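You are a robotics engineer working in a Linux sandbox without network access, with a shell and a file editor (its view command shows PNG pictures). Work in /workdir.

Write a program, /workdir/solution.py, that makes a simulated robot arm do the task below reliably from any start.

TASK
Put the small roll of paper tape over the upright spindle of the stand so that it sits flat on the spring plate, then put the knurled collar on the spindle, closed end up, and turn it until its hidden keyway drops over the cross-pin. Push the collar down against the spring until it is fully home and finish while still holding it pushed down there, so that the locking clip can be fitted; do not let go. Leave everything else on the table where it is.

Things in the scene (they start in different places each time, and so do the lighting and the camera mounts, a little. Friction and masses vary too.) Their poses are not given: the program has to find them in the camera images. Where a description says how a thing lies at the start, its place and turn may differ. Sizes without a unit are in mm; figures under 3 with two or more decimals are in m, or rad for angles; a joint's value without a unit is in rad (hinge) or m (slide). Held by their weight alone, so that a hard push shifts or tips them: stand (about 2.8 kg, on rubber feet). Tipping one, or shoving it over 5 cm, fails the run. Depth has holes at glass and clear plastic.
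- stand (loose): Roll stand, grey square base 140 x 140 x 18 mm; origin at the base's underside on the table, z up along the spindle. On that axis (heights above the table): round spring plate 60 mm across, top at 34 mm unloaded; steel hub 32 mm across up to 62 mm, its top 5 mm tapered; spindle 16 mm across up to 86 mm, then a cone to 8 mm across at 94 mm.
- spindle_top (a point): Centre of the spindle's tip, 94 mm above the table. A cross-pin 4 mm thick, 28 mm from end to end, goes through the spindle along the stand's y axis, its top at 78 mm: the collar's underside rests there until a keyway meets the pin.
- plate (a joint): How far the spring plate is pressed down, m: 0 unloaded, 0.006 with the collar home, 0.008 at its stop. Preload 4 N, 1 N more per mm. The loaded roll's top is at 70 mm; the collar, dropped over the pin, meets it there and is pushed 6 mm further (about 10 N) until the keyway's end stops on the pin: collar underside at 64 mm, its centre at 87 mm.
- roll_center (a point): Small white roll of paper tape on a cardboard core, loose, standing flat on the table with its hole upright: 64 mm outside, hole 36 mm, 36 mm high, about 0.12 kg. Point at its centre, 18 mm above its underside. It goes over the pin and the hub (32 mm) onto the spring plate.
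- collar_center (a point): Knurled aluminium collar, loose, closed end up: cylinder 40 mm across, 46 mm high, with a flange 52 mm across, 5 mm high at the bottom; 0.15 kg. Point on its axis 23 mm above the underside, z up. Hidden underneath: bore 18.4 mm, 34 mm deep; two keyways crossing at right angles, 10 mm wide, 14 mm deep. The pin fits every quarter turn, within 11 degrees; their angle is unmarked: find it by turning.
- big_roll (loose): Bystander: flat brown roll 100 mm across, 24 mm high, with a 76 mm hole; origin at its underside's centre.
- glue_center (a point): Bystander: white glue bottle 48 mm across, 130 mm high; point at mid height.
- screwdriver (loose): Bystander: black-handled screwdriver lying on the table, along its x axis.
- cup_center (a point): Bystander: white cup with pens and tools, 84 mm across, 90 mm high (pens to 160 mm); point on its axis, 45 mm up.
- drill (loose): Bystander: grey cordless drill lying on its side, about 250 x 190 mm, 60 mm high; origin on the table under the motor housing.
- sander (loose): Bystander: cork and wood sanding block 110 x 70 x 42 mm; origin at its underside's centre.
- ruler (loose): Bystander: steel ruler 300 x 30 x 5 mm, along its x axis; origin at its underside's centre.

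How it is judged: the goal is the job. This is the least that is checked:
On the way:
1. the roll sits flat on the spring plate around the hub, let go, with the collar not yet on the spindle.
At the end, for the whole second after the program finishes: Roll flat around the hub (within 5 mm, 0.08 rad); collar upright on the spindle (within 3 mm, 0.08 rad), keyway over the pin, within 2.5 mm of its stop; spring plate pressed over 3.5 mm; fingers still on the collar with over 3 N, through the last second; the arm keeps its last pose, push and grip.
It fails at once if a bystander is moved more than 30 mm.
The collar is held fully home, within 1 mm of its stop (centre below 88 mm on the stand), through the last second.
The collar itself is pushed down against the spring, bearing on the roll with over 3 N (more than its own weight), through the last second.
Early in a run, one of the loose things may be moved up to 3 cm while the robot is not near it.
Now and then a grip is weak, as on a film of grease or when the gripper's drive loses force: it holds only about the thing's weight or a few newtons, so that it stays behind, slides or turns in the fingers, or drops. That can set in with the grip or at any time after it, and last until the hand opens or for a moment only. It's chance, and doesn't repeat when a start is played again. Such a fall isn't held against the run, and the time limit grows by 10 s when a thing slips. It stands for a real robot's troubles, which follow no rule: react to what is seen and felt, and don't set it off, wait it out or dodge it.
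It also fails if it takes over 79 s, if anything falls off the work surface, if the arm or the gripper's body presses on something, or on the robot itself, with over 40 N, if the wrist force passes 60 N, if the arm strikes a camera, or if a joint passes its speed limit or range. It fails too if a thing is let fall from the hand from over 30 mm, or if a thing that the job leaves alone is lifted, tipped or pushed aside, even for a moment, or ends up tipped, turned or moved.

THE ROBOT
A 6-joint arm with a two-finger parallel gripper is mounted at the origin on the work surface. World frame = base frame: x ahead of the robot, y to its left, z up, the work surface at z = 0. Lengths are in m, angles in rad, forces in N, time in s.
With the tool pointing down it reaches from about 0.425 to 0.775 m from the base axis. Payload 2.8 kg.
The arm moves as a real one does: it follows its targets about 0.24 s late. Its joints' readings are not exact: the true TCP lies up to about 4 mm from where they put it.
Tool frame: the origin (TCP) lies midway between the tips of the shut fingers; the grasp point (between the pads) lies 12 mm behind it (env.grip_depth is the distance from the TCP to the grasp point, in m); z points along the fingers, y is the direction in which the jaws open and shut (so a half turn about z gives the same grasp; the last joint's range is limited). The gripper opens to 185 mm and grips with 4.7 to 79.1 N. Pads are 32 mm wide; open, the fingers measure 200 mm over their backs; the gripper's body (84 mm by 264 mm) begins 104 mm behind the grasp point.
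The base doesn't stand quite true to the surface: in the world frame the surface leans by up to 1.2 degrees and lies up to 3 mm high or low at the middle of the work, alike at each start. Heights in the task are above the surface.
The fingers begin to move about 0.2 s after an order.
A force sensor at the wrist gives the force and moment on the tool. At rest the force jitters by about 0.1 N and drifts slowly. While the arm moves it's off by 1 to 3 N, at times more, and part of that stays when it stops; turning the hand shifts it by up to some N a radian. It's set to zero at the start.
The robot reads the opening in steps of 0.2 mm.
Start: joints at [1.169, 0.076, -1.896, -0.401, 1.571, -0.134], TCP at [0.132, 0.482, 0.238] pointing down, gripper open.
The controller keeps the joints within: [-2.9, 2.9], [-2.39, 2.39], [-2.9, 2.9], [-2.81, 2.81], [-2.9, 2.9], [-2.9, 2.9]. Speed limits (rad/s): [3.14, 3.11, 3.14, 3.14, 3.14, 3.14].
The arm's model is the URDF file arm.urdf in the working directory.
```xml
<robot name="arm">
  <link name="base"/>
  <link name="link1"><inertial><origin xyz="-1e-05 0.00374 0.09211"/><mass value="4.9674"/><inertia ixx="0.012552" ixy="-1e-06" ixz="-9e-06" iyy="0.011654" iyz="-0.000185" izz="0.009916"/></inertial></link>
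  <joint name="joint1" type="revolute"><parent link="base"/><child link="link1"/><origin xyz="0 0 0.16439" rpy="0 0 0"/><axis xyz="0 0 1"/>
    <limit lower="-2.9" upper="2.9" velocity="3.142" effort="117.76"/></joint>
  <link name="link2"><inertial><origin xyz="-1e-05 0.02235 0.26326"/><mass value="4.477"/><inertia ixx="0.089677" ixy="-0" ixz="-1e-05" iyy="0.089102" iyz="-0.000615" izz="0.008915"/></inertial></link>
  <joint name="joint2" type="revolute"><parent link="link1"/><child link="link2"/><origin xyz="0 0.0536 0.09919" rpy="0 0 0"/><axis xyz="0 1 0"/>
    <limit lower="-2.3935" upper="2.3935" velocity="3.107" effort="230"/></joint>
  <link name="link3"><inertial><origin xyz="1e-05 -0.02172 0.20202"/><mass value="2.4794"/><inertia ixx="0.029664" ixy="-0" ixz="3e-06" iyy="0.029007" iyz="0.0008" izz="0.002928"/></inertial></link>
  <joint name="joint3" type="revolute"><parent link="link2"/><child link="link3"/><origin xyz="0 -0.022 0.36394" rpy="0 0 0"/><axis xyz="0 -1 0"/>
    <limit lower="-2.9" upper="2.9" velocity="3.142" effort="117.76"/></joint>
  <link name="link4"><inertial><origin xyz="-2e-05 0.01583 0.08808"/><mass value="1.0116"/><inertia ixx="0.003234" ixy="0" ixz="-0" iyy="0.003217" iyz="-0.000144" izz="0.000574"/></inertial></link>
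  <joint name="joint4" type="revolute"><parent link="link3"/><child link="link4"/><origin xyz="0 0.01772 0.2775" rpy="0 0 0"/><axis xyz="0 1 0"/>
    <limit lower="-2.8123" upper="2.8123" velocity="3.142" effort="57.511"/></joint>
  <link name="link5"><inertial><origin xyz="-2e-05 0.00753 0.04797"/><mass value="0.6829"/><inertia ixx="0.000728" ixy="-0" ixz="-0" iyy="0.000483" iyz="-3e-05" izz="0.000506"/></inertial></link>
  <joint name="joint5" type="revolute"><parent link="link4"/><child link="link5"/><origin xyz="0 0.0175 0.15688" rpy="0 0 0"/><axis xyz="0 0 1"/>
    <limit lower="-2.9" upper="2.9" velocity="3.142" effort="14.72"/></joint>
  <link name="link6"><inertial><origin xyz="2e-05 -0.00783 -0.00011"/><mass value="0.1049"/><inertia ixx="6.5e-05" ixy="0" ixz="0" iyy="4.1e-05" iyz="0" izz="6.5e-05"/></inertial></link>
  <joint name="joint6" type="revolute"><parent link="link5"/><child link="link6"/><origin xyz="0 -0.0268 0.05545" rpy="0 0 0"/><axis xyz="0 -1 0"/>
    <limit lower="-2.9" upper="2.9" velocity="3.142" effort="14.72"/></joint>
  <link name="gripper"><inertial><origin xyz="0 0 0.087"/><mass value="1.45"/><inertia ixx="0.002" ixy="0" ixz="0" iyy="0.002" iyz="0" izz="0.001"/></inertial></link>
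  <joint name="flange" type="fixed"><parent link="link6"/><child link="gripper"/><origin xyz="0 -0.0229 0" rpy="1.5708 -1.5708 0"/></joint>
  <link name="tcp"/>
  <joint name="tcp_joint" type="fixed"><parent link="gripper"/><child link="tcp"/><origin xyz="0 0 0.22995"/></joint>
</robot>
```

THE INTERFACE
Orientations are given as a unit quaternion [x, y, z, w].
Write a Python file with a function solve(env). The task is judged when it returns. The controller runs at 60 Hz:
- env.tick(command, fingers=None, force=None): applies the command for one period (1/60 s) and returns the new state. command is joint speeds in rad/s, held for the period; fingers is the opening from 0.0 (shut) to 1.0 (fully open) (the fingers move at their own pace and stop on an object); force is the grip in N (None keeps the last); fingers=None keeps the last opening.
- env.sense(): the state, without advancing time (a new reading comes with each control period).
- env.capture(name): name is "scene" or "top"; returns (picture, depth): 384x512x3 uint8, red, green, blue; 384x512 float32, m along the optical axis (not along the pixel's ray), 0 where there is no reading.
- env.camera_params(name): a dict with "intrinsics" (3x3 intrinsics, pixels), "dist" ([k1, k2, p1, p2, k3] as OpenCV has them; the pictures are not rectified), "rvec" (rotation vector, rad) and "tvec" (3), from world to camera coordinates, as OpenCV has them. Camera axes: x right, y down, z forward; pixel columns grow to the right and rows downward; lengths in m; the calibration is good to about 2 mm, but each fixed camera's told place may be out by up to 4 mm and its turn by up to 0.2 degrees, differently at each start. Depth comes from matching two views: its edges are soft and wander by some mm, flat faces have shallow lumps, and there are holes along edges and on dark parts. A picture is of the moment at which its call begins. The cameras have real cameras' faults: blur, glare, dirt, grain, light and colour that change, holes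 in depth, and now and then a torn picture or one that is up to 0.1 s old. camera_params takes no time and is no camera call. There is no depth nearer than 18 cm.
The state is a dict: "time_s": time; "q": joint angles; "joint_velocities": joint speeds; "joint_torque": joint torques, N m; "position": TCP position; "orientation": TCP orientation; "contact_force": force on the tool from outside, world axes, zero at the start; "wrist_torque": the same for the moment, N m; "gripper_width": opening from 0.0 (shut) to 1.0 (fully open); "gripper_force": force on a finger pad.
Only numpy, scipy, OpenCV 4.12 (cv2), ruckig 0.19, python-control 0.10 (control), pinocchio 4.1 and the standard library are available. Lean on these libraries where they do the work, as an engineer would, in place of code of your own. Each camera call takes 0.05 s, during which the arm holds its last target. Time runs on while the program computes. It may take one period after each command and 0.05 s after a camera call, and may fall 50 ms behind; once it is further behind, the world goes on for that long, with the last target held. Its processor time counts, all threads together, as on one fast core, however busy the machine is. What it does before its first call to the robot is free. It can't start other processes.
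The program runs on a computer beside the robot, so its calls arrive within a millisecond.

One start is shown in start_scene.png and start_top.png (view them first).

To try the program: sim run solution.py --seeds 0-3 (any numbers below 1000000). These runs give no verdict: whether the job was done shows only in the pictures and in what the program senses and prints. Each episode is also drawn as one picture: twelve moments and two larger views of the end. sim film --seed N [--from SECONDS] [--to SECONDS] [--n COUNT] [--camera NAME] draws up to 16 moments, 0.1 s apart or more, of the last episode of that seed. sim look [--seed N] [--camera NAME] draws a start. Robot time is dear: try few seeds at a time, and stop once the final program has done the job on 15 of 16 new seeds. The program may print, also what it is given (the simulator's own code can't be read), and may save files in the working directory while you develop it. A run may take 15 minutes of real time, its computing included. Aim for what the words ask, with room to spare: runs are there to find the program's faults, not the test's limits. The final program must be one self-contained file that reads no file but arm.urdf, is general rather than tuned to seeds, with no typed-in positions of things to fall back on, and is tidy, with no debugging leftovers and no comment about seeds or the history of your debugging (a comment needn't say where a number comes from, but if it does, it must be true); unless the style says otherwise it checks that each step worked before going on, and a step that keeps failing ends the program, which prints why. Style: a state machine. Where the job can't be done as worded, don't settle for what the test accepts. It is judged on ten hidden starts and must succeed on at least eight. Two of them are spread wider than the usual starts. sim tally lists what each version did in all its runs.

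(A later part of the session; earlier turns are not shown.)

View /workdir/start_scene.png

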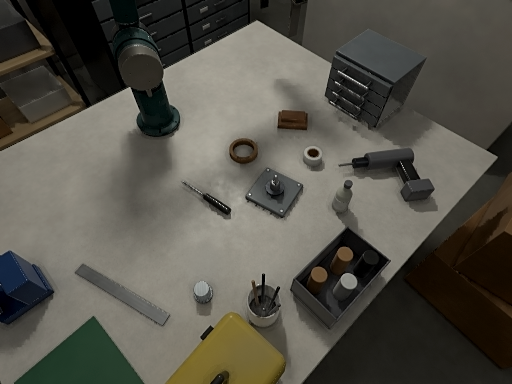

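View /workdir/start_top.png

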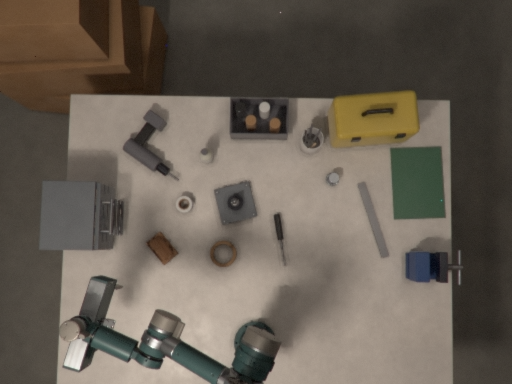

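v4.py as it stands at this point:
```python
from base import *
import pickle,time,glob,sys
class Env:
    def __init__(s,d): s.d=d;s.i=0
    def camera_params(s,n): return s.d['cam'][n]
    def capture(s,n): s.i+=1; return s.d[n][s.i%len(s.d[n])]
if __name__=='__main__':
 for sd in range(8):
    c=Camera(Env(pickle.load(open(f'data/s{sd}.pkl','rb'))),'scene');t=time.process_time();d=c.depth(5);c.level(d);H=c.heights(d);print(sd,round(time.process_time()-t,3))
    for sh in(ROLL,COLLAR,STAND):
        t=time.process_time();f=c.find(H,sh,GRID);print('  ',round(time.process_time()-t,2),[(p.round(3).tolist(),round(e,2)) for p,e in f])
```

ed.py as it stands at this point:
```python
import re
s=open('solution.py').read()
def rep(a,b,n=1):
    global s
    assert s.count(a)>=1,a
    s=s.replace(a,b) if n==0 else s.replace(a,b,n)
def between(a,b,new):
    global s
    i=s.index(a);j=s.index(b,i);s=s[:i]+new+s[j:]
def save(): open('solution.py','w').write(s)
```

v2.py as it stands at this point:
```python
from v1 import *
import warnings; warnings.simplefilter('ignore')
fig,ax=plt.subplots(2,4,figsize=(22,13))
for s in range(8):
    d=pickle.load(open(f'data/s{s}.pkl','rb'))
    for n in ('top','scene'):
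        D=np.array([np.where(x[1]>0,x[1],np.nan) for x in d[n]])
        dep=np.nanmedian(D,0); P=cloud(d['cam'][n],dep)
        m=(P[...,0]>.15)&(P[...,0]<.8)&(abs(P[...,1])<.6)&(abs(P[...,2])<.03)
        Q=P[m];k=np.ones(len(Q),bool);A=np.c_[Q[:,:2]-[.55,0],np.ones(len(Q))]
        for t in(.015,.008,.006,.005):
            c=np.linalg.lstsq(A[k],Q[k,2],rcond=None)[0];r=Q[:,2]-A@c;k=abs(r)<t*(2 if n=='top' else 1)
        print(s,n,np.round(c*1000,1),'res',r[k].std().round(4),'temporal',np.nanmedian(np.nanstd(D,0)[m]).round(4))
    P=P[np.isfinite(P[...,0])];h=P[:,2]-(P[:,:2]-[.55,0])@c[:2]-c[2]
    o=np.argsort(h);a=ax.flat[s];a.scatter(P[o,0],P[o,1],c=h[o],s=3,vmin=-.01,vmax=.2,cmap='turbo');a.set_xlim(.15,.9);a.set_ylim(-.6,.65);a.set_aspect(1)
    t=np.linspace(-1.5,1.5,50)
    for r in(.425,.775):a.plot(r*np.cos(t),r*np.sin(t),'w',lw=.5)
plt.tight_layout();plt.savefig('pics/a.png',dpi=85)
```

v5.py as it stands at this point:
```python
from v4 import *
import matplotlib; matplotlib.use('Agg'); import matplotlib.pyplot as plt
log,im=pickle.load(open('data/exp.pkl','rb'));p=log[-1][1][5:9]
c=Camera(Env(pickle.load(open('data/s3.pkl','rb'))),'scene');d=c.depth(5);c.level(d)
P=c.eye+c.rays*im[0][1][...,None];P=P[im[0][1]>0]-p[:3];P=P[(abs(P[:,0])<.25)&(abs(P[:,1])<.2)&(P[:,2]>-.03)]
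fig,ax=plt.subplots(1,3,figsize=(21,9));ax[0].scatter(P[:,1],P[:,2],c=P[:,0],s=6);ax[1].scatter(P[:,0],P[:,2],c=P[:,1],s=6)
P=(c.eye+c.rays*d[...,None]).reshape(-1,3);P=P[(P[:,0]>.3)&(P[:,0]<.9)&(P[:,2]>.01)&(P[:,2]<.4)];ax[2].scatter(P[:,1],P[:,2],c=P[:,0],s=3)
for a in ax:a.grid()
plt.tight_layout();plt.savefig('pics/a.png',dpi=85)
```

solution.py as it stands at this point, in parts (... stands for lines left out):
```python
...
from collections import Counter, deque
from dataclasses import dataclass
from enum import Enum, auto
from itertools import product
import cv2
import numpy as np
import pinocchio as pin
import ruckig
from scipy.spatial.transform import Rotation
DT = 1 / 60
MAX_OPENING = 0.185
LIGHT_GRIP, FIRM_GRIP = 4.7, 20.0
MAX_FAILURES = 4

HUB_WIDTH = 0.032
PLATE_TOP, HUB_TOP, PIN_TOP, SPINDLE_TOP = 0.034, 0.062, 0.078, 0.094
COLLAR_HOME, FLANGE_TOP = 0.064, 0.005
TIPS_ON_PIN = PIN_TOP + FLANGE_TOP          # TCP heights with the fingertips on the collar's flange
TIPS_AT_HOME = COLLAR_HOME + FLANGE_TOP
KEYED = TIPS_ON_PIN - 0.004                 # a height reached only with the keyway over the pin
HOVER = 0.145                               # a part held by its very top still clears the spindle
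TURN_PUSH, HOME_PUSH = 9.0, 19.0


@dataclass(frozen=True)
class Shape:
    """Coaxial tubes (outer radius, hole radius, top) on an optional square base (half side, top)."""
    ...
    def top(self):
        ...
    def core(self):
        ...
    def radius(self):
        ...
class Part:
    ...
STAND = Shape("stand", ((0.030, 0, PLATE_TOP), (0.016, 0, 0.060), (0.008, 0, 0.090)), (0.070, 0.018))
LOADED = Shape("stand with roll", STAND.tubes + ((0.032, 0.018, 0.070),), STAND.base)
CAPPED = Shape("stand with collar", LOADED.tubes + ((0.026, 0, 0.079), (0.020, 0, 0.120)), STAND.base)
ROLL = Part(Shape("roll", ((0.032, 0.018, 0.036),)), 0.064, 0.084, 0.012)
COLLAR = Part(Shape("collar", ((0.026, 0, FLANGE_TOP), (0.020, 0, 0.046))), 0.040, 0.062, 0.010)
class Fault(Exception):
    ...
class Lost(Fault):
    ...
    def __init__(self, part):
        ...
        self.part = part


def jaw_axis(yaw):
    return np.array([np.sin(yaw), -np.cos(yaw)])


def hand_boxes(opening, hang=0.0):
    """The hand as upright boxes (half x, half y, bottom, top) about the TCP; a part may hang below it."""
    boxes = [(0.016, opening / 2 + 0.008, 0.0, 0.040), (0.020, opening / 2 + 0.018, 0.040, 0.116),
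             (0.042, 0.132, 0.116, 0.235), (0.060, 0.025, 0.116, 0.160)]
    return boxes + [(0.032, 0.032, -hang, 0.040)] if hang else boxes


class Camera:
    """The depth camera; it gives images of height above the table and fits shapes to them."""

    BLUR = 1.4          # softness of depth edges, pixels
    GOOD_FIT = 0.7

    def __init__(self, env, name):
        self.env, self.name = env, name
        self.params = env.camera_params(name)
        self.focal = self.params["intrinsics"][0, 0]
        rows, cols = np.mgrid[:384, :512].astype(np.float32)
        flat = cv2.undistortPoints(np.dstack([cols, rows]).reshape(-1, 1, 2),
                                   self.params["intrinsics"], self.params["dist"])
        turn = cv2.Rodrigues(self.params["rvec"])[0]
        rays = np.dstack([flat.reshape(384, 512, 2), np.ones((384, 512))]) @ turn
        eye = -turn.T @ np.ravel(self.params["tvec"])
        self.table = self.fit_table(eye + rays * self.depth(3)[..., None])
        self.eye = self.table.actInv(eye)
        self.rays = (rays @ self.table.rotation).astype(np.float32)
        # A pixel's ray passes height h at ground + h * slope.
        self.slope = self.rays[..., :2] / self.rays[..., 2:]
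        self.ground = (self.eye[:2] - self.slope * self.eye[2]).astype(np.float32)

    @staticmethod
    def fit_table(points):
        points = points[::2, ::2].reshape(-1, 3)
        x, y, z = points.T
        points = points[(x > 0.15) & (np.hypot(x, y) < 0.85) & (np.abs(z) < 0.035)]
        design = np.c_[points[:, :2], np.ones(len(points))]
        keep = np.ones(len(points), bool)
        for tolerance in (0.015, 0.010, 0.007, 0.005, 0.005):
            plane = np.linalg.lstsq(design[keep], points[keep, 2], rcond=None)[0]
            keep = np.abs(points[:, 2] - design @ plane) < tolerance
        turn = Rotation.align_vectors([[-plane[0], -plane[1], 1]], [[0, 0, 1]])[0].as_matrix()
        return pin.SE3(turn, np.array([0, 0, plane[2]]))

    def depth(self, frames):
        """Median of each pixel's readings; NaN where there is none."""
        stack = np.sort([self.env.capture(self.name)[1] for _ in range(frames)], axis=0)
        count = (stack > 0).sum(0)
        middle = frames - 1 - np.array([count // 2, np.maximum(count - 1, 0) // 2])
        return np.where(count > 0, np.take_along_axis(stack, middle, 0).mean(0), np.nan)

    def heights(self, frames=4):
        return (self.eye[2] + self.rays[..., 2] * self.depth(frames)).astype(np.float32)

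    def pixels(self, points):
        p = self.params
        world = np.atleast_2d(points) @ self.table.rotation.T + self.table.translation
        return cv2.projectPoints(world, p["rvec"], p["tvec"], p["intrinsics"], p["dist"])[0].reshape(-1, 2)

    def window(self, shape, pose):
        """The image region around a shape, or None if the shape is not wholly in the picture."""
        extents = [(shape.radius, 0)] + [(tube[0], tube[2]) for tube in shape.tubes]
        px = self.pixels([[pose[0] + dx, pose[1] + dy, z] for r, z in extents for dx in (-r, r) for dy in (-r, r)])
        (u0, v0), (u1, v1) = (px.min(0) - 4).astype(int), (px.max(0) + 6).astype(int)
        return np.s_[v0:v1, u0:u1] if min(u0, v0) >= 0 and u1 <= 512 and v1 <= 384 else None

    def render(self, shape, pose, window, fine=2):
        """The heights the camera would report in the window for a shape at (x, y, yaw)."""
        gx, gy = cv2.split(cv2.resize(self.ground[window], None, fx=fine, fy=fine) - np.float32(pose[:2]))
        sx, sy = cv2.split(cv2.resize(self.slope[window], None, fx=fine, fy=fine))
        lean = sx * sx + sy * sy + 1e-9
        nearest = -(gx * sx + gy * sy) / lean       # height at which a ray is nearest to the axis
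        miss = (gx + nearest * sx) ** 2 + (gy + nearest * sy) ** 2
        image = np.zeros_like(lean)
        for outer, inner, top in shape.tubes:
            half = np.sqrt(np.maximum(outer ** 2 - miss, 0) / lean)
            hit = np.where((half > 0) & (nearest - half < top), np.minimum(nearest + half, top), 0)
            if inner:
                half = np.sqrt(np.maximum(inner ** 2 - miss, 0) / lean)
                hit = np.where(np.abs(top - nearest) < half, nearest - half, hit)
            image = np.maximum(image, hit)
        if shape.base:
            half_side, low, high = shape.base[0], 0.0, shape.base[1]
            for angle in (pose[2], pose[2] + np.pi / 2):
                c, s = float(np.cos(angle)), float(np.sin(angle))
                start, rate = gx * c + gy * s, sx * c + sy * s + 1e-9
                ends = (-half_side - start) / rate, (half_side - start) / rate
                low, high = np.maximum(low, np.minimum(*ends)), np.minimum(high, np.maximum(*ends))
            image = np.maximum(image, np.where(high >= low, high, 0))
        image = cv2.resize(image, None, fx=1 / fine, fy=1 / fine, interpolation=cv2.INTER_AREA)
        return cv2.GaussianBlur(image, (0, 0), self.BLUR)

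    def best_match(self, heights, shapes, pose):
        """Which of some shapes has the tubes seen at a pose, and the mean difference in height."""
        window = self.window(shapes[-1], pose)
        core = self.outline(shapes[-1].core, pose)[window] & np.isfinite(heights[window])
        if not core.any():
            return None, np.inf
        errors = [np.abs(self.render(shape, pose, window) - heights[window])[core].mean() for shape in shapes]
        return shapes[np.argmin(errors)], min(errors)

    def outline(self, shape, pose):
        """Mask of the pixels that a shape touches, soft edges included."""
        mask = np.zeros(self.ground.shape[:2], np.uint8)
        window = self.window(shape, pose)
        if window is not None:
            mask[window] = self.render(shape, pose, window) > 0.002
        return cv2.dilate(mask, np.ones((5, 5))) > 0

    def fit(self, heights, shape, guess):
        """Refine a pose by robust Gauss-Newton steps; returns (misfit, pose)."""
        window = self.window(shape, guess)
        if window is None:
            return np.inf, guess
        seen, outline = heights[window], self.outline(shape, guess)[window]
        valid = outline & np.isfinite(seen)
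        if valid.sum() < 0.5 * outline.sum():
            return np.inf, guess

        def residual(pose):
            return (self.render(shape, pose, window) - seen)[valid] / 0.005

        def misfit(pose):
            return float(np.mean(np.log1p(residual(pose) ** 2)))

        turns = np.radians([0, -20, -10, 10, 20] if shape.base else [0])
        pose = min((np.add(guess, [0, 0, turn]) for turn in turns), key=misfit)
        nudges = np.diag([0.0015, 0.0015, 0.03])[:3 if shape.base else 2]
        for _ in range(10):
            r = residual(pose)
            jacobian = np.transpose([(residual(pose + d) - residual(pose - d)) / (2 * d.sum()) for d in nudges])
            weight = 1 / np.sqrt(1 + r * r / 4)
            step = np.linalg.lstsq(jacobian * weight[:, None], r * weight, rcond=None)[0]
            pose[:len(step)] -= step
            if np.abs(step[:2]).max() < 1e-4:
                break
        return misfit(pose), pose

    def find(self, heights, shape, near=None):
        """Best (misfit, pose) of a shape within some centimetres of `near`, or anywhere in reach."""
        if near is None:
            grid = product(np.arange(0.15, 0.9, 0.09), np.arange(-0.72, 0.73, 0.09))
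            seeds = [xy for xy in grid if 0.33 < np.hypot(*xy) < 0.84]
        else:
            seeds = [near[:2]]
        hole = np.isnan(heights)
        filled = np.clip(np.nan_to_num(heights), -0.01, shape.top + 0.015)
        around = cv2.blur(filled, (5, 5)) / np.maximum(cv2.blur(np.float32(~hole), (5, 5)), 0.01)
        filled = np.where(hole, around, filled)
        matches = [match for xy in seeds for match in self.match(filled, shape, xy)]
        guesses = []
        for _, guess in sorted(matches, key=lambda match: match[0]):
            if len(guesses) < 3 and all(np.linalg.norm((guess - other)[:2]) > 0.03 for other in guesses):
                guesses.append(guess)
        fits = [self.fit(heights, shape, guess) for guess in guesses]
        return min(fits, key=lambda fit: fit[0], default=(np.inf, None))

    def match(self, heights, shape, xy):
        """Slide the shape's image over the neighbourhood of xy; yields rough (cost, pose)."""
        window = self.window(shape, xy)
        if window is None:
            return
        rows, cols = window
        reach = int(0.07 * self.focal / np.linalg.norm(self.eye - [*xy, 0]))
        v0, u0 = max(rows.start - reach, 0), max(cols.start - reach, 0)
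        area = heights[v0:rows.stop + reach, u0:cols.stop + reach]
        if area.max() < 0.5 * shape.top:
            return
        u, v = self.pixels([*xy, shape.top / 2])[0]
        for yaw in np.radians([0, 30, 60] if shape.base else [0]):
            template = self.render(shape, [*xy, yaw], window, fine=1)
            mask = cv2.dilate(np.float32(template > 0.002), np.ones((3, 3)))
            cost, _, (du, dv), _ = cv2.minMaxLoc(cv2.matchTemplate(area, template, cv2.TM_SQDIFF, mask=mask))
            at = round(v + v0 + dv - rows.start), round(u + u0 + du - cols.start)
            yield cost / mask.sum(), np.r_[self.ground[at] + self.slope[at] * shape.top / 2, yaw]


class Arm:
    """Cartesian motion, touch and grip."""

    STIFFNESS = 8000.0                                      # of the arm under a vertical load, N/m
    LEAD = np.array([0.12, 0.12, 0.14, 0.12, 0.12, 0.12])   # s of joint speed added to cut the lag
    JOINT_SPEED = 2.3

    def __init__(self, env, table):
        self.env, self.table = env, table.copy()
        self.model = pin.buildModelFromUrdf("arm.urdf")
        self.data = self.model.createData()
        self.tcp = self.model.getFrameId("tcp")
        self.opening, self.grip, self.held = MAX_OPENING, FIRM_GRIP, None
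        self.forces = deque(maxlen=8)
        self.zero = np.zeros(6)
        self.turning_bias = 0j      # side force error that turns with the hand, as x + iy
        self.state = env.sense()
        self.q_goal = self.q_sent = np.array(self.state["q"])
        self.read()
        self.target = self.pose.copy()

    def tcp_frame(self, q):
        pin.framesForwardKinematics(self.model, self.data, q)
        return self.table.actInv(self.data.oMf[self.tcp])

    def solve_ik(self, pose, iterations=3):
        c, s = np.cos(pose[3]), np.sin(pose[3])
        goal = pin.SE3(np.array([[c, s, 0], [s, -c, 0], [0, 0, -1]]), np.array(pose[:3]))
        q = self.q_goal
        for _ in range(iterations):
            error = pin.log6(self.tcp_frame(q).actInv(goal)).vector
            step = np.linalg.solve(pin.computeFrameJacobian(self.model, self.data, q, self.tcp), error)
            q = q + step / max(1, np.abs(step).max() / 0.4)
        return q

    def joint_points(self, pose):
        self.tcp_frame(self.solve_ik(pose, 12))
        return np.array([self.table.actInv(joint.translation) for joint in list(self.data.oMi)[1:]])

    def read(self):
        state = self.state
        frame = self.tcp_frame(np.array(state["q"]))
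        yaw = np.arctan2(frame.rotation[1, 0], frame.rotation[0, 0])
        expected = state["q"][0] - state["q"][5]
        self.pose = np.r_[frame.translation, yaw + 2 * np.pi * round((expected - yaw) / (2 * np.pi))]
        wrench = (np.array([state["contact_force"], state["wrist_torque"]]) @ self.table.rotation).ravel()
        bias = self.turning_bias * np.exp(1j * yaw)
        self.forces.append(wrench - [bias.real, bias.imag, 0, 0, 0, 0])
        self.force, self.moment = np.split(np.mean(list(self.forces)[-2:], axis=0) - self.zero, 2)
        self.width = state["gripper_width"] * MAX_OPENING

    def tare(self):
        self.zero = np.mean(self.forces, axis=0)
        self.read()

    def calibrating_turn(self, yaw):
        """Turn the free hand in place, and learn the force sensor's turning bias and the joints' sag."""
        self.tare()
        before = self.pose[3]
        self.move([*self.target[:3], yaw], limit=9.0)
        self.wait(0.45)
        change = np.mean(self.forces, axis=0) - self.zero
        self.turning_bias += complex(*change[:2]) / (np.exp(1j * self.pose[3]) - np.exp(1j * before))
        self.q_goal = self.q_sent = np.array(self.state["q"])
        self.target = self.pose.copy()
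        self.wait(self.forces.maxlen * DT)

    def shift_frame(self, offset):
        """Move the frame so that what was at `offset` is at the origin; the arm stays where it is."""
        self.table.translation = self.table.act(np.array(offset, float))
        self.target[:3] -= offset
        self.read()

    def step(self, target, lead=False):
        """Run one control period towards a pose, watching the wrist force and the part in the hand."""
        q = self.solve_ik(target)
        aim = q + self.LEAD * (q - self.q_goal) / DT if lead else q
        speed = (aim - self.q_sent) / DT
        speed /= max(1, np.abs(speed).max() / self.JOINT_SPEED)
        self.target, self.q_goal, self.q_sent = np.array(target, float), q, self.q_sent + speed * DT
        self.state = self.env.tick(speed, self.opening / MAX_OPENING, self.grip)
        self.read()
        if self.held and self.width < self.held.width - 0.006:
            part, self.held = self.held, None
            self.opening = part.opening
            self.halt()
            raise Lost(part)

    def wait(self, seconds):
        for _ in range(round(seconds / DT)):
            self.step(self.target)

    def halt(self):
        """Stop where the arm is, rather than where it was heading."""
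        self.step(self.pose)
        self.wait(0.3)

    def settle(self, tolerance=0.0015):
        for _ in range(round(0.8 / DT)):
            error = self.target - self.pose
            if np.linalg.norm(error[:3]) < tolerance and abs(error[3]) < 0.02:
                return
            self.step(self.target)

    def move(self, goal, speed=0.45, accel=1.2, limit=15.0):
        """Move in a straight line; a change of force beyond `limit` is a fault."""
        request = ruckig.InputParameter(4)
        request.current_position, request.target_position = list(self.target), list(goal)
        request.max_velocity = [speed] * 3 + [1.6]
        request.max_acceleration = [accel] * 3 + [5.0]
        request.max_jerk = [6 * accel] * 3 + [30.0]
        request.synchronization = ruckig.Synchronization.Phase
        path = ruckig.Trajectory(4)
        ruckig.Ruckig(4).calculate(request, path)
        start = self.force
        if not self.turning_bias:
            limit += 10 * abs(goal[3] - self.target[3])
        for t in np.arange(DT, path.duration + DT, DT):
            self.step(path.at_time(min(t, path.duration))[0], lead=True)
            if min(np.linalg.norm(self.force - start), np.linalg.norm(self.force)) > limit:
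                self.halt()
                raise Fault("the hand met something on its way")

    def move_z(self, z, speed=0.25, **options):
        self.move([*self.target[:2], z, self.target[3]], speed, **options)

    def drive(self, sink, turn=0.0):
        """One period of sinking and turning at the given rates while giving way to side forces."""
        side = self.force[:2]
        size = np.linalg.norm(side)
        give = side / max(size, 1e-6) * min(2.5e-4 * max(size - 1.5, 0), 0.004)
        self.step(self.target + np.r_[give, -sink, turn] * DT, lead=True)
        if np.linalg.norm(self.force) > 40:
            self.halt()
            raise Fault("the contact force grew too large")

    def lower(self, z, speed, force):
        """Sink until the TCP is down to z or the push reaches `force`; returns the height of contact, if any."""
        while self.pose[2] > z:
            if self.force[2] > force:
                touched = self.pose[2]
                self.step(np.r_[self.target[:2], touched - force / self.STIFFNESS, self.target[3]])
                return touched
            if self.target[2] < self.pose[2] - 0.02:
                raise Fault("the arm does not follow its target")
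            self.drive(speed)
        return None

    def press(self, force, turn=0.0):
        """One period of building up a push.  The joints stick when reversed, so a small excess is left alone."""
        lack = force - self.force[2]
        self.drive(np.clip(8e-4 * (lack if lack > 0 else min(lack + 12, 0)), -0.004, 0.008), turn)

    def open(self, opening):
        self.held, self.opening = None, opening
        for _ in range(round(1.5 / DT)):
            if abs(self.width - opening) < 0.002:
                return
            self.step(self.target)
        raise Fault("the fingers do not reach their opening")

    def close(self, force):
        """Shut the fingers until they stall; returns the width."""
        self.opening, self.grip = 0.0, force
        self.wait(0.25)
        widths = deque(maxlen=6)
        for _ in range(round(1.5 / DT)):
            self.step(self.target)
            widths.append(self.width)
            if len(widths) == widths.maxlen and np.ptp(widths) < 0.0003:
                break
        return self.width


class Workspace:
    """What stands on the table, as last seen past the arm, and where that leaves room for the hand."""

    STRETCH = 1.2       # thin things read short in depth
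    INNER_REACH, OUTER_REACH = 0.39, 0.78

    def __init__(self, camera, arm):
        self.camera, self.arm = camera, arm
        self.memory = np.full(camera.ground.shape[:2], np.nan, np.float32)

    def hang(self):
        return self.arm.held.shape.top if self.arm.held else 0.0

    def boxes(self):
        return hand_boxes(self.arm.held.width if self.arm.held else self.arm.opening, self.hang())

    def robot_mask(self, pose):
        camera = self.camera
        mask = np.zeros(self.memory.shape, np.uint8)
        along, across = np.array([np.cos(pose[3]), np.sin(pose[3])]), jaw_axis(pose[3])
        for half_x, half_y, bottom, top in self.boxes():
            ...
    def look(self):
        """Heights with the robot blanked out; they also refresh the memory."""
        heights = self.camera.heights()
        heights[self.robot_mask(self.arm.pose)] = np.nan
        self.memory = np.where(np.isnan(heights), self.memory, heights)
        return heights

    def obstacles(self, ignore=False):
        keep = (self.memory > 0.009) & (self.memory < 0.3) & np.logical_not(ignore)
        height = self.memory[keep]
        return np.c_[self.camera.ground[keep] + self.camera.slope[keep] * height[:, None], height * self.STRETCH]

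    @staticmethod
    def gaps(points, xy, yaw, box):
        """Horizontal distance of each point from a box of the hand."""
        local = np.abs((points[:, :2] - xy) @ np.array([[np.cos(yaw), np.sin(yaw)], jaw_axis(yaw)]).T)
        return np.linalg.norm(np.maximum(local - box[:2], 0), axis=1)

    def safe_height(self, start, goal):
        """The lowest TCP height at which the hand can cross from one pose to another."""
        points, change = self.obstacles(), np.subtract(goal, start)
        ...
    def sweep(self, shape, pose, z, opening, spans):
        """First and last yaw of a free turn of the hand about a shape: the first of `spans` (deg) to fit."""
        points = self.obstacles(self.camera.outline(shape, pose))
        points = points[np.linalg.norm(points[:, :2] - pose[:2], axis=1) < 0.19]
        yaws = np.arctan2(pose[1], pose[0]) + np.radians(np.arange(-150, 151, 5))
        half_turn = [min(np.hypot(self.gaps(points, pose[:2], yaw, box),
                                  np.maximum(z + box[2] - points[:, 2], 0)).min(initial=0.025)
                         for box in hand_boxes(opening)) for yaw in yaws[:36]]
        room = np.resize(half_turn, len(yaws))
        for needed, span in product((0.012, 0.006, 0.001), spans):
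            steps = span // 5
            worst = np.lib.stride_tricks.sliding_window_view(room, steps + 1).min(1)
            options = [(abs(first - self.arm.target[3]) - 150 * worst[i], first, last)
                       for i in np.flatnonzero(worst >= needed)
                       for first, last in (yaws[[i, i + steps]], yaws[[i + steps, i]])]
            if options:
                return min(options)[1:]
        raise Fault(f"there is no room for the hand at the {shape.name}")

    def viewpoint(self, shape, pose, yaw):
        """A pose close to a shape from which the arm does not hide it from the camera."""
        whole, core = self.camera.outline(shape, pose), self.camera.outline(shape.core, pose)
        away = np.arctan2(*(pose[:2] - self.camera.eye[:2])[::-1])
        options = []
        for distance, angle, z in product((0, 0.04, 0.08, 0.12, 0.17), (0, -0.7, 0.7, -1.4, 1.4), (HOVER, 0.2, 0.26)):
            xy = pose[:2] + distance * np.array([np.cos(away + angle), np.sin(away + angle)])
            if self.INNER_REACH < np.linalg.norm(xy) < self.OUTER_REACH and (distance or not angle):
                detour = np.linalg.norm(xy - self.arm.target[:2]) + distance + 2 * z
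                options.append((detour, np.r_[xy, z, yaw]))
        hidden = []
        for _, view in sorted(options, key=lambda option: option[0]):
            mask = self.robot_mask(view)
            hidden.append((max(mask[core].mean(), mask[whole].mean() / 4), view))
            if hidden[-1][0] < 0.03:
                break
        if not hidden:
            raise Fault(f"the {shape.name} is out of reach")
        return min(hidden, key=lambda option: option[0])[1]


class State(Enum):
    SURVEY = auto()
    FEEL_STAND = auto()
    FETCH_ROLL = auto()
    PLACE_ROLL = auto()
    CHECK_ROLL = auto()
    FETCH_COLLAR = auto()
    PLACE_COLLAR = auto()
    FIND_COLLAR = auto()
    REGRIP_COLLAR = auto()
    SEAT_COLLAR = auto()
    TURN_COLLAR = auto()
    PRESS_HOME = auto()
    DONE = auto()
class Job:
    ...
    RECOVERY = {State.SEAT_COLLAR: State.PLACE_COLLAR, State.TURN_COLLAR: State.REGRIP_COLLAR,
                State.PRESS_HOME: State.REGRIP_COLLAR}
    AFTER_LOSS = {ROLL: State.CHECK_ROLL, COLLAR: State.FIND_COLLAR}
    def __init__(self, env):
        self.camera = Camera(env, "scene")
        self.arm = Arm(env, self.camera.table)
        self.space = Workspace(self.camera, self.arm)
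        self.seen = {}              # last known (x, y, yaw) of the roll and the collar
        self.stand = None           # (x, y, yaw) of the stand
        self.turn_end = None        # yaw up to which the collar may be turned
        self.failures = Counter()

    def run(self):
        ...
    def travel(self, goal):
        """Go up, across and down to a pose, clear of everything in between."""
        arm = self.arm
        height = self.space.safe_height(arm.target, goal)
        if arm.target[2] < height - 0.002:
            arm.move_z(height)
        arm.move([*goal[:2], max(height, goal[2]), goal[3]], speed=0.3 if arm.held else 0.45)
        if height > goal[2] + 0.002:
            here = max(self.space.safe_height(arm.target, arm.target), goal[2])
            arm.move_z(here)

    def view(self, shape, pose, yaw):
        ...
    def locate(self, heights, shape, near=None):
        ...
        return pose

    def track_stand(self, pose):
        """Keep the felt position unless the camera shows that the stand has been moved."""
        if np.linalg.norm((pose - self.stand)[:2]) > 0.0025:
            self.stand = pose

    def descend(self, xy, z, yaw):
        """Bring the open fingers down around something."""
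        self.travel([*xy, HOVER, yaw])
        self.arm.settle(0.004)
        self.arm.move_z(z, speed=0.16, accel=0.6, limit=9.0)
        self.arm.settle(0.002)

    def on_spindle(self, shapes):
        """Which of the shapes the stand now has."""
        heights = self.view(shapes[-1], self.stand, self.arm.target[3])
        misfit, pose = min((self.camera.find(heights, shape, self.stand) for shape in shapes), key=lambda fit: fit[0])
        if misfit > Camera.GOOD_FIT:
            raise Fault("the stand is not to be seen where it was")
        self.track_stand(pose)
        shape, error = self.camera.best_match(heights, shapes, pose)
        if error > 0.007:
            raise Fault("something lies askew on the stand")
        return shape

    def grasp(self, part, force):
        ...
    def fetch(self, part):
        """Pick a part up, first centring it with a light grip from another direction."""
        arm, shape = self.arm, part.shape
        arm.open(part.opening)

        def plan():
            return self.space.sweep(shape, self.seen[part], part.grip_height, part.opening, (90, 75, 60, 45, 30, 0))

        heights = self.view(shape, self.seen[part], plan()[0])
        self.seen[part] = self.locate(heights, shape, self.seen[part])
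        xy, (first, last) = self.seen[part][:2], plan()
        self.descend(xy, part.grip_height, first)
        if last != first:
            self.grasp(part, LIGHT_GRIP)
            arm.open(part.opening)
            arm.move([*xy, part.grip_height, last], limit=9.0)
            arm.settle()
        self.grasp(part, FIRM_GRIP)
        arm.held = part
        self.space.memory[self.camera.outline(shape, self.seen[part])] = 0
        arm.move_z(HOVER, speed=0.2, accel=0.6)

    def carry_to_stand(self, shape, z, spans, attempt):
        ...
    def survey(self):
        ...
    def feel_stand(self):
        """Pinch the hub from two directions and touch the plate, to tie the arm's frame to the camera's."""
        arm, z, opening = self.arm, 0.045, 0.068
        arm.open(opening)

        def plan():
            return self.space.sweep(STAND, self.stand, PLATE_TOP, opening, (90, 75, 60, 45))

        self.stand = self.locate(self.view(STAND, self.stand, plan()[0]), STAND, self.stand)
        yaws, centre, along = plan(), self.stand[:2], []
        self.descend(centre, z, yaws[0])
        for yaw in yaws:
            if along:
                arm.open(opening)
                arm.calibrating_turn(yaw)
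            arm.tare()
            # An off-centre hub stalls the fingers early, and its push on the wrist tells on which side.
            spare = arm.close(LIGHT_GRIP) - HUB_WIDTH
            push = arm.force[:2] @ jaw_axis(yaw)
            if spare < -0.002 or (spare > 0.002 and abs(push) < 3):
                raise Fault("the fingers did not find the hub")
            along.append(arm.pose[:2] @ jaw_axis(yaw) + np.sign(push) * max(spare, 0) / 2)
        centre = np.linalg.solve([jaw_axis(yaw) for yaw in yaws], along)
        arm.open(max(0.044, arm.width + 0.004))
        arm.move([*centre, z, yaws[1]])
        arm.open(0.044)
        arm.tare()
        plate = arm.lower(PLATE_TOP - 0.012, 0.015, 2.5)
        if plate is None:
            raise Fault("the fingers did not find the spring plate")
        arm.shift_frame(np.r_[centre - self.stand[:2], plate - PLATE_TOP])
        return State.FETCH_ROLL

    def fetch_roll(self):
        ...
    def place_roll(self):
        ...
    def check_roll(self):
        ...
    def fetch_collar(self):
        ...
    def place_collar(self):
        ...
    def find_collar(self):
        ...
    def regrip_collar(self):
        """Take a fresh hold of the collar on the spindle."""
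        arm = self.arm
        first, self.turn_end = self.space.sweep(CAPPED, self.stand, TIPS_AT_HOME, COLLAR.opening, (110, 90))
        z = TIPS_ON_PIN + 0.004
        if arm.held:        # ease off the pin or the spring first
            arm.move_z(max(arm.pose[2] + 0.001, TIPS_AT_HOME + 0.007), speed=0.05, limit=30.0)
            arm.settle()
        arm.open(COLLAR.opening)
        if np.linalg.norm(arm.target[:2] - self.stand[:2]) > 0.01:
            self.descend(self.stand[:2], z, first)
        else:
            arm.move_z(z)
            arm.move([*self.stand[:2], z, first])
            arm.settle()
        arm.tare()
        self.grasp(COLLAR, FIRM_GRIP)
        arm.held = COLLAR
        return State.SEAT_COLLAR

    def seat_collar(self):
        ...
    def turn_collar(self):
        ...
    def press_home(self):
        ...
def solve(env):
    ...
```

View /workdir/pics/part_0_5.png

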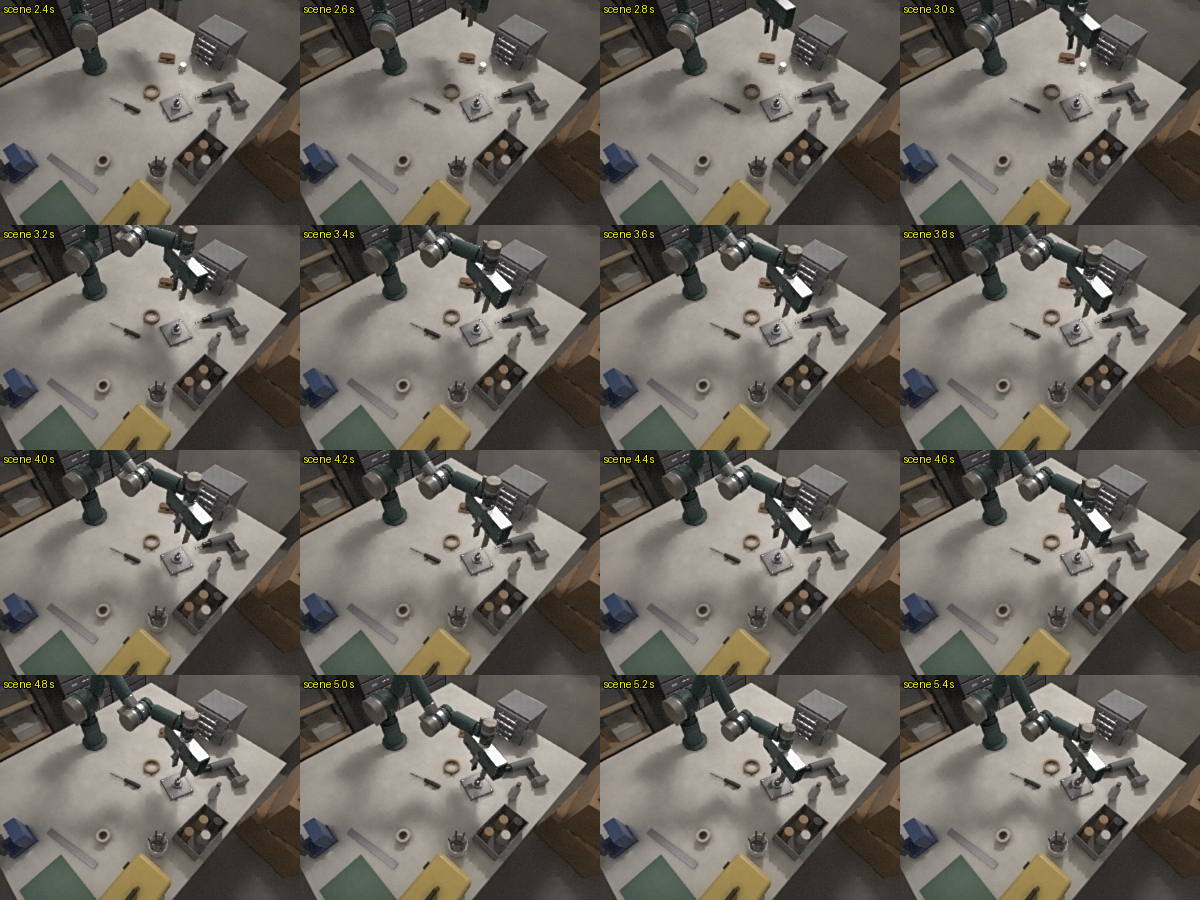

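```bash
cd /workdir; cat > v6.py <<'E'
from solution import *
from v4 import Env
import pickle,matplotlib; matplotlib.use('Agg'); import matplotlib.pyplot as plt
fig,ax=plt.subplots(4,6,figsize=(22,14));ax=ax.reshape(8,3)
for s in range(8):
    d=pickle.load(open(f'data/s{s}.pkl','rb'));c=Camera(Env(d),'scene');H=c.heights()
    P=np.dstack([c.ground+c.slope*H[...,None],H]);m=(P[...,0]>.6)&(P[...,0]<.83)&(P[...,1]>-.245)&(P[...,1]<-.115)&(H>.05)
    cen=np.median(P[m],0);u,v=c.pixels(cen)[0].astype(int);w=np.s_[v-40:v+30,u-35:u+35]
    ax[s,0].imshow(d['scene'][0][0][w]);ax[s,1].imshow(H[w],vmin=0,vmax=.16,cmap='turbo')
    Q=P[w].reshape(-1,3);Q=Q[Q[:,2]>.02];Q=Q[np.argsort(Q[:,2])];ax[s,2].scatter(Q[:,0],Q[:,1],c=Q[:,2],vmin=0,vmax=.16,cmap='turbo',s=20);ax[s,2].set_aspect(1);ax[s,2].grid()
plt.tight_layout();plt.savefig('pics/a.png',dpi=85)
E
python v6.py
```

View /workdir/pics/a.png

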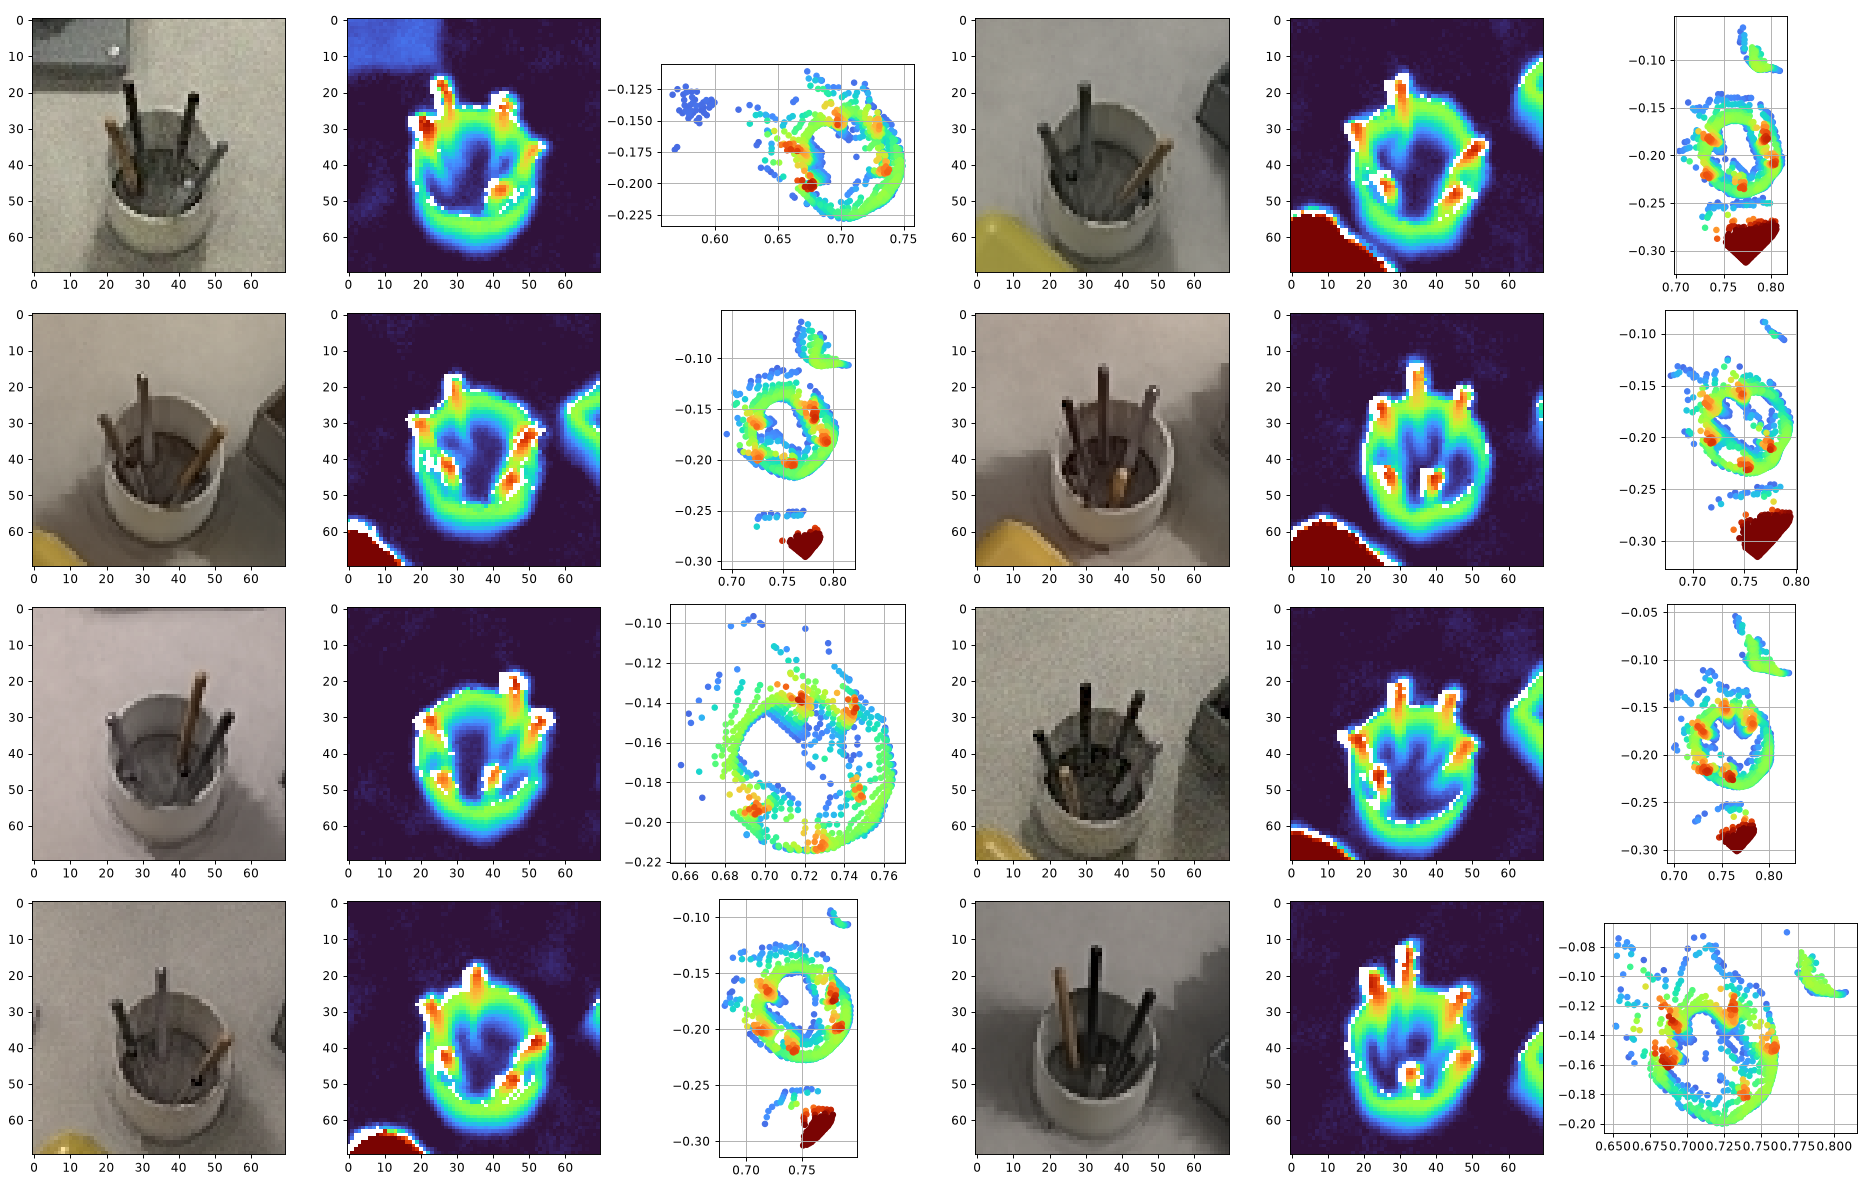

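```bash
cd /workdir; cat > e3.py <<'E'
from ed import *
rep('''    def pixels(self, points):''','''    def points(self, heights, keep):
        return np.c_[self.ground[keep] + self.slope[keep] * heights[keep, None], heights[keep]]

    def pixels(self, points):''')
rep('''    STRETCH = 1.2       # thin things read short in depth
    INNER''','''    INNER''')
rep('''        self.memory = np.full(camera.ground.shape[:2], np.nan, np.float32)
''','''        self.memory = np.full(camera.ground.shape[:2], np.nan, np.float32)
        self.outside = np.empty((0, 3))

    def add_outside(self, other):
        """Take from another camera the tall things that lie outside the main one's picture."""
        heights = other.heights(3)
        points = other.points(heights, (heights > 0.08) & (heights < 0.3))
        joints = self.arm.joint_points(self.arm.pose)
        points = points[np.linalg.norm(points[:, None, :2] - joints[:, :2], axis=2).min(1) > 0.25]
        if len(points):
            pixels = self.camera.pixels(points)
            self.outside = points[((pixels < 0) | (pixels > (511, 383))).any(1)]
''')
between("    def obstacles(","    @staticmethod\n    def gaps",'''    def obstacles(self, ignore=False):
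        """Points (x, y, height).  Thin things read short in depth, so a tall reading may be a pen's tip."""
        keep = (self.memory > 0.009) & (self.memory < 0.3) & np.logical_not(ignore)
        points = np.r_[self.camera.points(self.memory, keep), self.outside]
        height = points[:, 2]
        points[:, 2] = np.where(height > 0.105, np.maximum(height + 0.015, PEN_TOP + 0.005), 1.2 * height)
        return points

''')
rep("HOVER = 0.145 ","PEN_TOP = 0.160\nHOVER = 0.145 ")
rep("(0.012, 0.006, 0.001)","(0.018, 0.010, 0.002)")
rep("        self.seen = {}  ","        self.space.add_outside(Camera(env, \"top\"))\n        self.seen = {}  ")
rep('''        height = self.space.safe_height(arm.target, goal)
''','''        goal = np.r_[goal[:3], within_wrist_range(goal[:2], goal[3])]
        height = self.space.safe_height(arm.target, goal)
''')
rep('''def hand_boxes(''','''def within_wrist_range(xy, yaw):
    bearing = np.arctan2(xy[1], xy[0])
    return np.clip(yaw, bearing - 2.65, bearing + 2.65)


def hand_boxes(''')
rep("np.r_[xy, z, yaw]))","np.r_[xy, z, within_wrist_range(xy, yaw)]))")
rep('''        request = ruckig.InputParameter(4)
''','''        q = self.solve_ik(goal, 20)
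        if np.linalg.norm(self.tcp_frame(q).translation - goal[:3]) > 0.001 or abs(q[2]) < 0.2:
            raise Fault("the arm cannot reach that far")
        request = ruckig.InputParameter(4)
''')
rep("> 0.0025:\n            self.stand = pose","> 0.0045:\n            self.stand = pose")
between("    def descend(","    def on_spindle",'''    def descend(self, z):
        """Bring the open fingers down around something."""
        self.arm.settle(0.004)
        self.arm.move_z(z, speed=0.12, accel=0.6, limit=8.0)
        self.arm.settle(0.002)

''')
rep("        self.descend(xy, part.grip_height, first)\n","        self.travel([*xy, HOVER, first])\n        self.descend(part.grip_height)\n")
rep("            self.descend(self.stand[:2], z, first)\n","            self.travel([*self.stand[:2], HOVER, first])\n            self.descend(z)\n")
rep("        self.descend(centre, z, yaws[0])\n","""        self.travel([*centre, HOVER, yaws[0]])
        arm.move_z(SPINDLE_TOP + 0.02)
        misfit, pose = self.camera.find(self.space.look(), STAND, self.stand)
        if misfit < Camera.GOOD_FIT and np.linalg.norm(pose[:2] - centre) > 0.007:
            self.stand = pose
            raise Fault("the stand has just been moved")
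        self.descend(z)
""")
save()
E
python e3.py; cat solution.py dbg_tail.py > dbg.py; sim run dbg.py --seeds 8-13
```

```text
seed 8: ran (45.59 s, 0.86 s of it while the program computed)
  peaks (forces smoothed over 0.04 s; joint_speed as a share of its limit): {'wrist_N': 21.42, 'joint_speed': 0.64}
  printed:
    Collar held home with 18 N at 44.3 s.
    data/r4093.pkl survey@0.1 [stand 0.21 [458.2  84.4]] [roll 0.20 [ 549.1 -305.6]] [collar 0.29 [526.5 226.6]] feel_stand@0.1 sw[ 75. -15.] [stand 0.22 [458.1  84.4]] sw[ 75. -15.] [stand 0.16 [457.7  86.4]] bias(-5.3+1.9j) shift[-2.5 -1.   2.9] fetch_roll@11.0 sw[26. 26.] [roll 0.25 [ 566.6 -300.9]] sw[ 17. 107.] place_roll@19.9 sw[105. 105.] [stand 0.21 [458.6  86.6]] sw[105. 105.] check_roll@26.3 [stand 0.66 [457.9  86.9]] [stand with roll 0.26 [459.9  85.9]] bm[ 3.  13.6  3. ] fetch_collar@27.6 sw[93.  3.] [collar 0.22 [526.  227.3]] sw[93.  3.] place_collar@35.5 sw[   5. -105.] [stand with roll 0.32 [459.6  85.8]] sw[   5. -105.] turn_collar@39.3 press_home@42.0
    end z 68.6 F [-3.3 -0.8 18.4] xy [ 1.8 -0.5]
seed 9: ran (47.58 s, 0.82 s of it while the program computed)
  peaks (forces smoothed over 0.04 s; joint_speed as a share of its limit): {'wrist_N': 17.25, 'joint_speed': 0.51}
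  printed:
    Collar held home with 19 N at 46.3 s.
    data/r9743.pkl survey@0.1 [stand 0.15 [539.9  30.1]] [roll 0.46 [ 562.1 -311.6]] [collar 0.17 [525.7 333. ]] feel_stand@0.1 sw[ 73. -17.] [stand 0.16 [539.6  30.2]] sw[ 73. -17.] [stand 0.11 [539.9  30.4]] bias(-0.1-2.9j) shift[-0.  -3.9 -3.6] fetch_roll@11.5 sw[-64. -64.] [roll 0.28 [ 547.8 -290.8]] sw[ -63. -153.] place_roll@20.2 sw[-147. -147.] [stand 0.16 [539.2  29.8]] sw[-147. -147.] check_roll@26.2 [stand 0.58 [539.2  31. ]] [stand with roll 0.25 [538.9  31.1]] bm[ 3.3 13.   3.3] fetch_collar@27.6 sw[-118.  -28.] [collar 0.17 [526.4 333.3]] sw[-118.  -28.] place_collar@35.6 sw[ -27. -137.] [stand with roll 0.26 [539.1  31.1]] sw[ -27. -137.] turn_collar@39.9 press_home@43.8
    end z 68.7 F [-2.9 -0.1 18.5] xy [0.8 0.2]
seed 10: ran (46.22 s, 0.95 s of it while the program computed)
  peaks (forces smoothed over 0.04 s; joint_speed as a share of its limit): {'wrist_N': 20.03, 'joint_speed': 0.51}
  printed:
    Collar held home with 21 N at 44.9 s.
    data/r5290.pkl survey@0.1 [stand 0.29 [638.8 -44.9]] [roll 0.36 [417.7 276.7]] [collar 0.36 [ 635.2 -251.6]] feel_stand@0.1 sw[ -4. -94.] [stand 0.28 [638.7 -44.9]] sw[ -4. -94.] [stand 0.14 [638.4 -43.9]] bias(-0.2+2.2j) shift[-3.8 -3.2 -1.4] fetch_roll@11.8 sw[-96.  -6.] [roll 0.34 [417.2 276.7]] sw[-96.  -6.] place_roll@20.6 sw[-4. -4.] [stand 0.25 [639.  -43.2]] sw[-4. -4.] check_roll@26.9 [stand 0.71 [639.6 -42.9]] [stand with roll 0.36 [639.2 -43.2]] bm[ 3.2 16.   3.2] fetch_collar@28.4 sw[-12. -12.] [collar 0.40 [ 621.8 -240.4]] sw[-6. 24.] place_collar@35.8 sw[ 11. -99.] [stand with roll 0.28 [640.  -43.7]] sw[ 11. -99.] turn_collar@40.2 press_home@42.5
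    end z 68.6 F [-4.8  0.6 20.8] xy [ 1.4 -0.2]
seed 11: ran (5.63 s, 3.08 s of it while the program computed)
  peaks (forces smoothed over 0.04 s; joint_speed as a share of its limit): {'wrist_N': 0.15, 'joint_speed': 0.0}
  printed:
    0.1 s, SURVEY: no upright collar is to be seen
    0.1 s, SURVEY: no upright collar is to be seen
    0.1 s, SURVEY: no upright collar is to be seen
    0.1 s, SURVEY: no upright collar is to be seen
    Giving up: SURVEY failed 4 times.
    data/r7692.pkl survey@0.1 [stand 0.21 [613.6  17.9]] [roll 0.40 [ 523.2 -365.6]] [collar 1.20 [310.1 350.8]] survey@0.1 [stand 0.21 [613.3  16.7]] [roll 0.31 [ 522.7 -364.6]] [collar 1.09 [311.1 349.2]] survey@0.1 [stand 0.23 [613.6  16.9]] [roll 0.36 [ 522.6 -365.3]] [collar 1.03 [310.3 348.8]] survey@0.1 [stand 0.23 [613.8  17.9]] [roll 0.33 [ 522.2 -365.6]] [collar 1.15 [310.8 349.9]]
    end z 248.9 F [-0.1 -0.  -0.1] xy [-478.   461.4]
seed 12: ran (49.43 s, 0.88 s of it while the program computed)
  peaks (forces smoothed over 0.04 s; joint_speed as a share of its limit): {'wrist_N': 19.67, 'joint_speed': 0.72}
  printed:
    5.2 s, FEEL_STAND: the stand has just been moved
    Collar held home with 20 N at 48.1 s.
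    data/r0330.pkl survey@0.1 [stand 0.16 [620.7 109.8]] [roll 0.33 [657.9 274.4]] [collar 0.23 [ 609.3 -213.4]] feel_stand@0.1 sw[ 75. -15.] [stand 0.16 [620.5 110.2]] sw[ 75. -15.] [stand 0.13 [639.6 120.2]] feel_stand@5.2 sw[ 76. -14.] [stand 0.17 [640.1 119.2]] sw[ 76. -14.] [stand 0.13 [639.7 120.1]] bias(-0.8+1.4j) shift[-1.3 -1.8  3. ] fetch_roll@13.8 sw[ -7. -82.] [roll 0.23 [658.8 275.9]] sw[ -7. -82.] place_roll@22.2 sw[-94. -94.] [stand 0.16 [640.2 119.5]] sw[-94. -94.] check_roll@27.2 [stand 0.67 [640.7 118.6]] [stand with roll 0.24 [641.  118.7]] bm[ 2.8 14.6  2.8] fetch_collar@28.7 sw[-19.  41.] [collar 0.26 [ 609.3 -214. ]] sw[-19.  41.] place_collar@36.7 sw[ 81. -29.] [stand with roll 0.25 [641.2 118.4]] sw[ 81. -29.] turn_collar@41.8 press_home@45.6
    end z 68.6 F [-4.1 -0.  20.1] xy [1.6 0.3]
seed 13: ran (46.47 s, 0.77 s of it while the program computed)
  peaks (forces smoothed over 0.04 s; joint_speed as a share of its limit): {'wrist_N': 28.7, 'joint_speed': 0.51}
  printed:
    Collar held home with 25 N at 45.2 s.
    data/r9409.pkl survey@0.1 [stand 0.19 [525.5  56.2]] [roll 0.24 [504.3 346.9]] [collar 0.27 [ 352.3 -275.3]] feel_stand@0.1 sw[ 76. -14.] [stand 0.21 [525.5  56.2]] sw[ 76. -14.] [stand 0.12 [523.7  56.8]] bias(-0.3+2.9j) shift[ 0.3 -1.9 -1.1] fetch_roll@11.3 sw[  5. -85.] [roll 0.26 [504.7 346.7]] sw[  4. -86.] place_roll@20.0 sw[-84. -84.] [stand 0.20 [525.7  56.3]] sw[-84. -84.] check_roll@25.8 [stand 0.67 [524.   55.7]] [stand with roll 0.22 [525.6  56.8]] bm[ 2.8 15.2  2.8] fetch_collar@27.2 sw[-83. -83.] [collar 0.23 [ 365.2 -296.7]] sw[ -84. -174.] place_collar@35.5 sw[-144.  -34.] [stand with roll 0.24 [525.6  56.9]] sw[-144.  -34.] turn_collar@40.4 press_home@42.6
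    end z 68.2 F [-4.6  2.6 25.4] xy [2.2 0.3]
seed 8 drawn, picture: /workdir/pics/film_23_8.png
seed 9 drawn, picture: /workdir/pics/film_23_9.png
seed 10 drawn, picture: /workdir/pics/film_23_10.png
seed 12 drawn, picture: /workdir/pics/film_23_12.png
seed 13 drawn, picture: /workdir/pics/film_23_13.png
6 run
```

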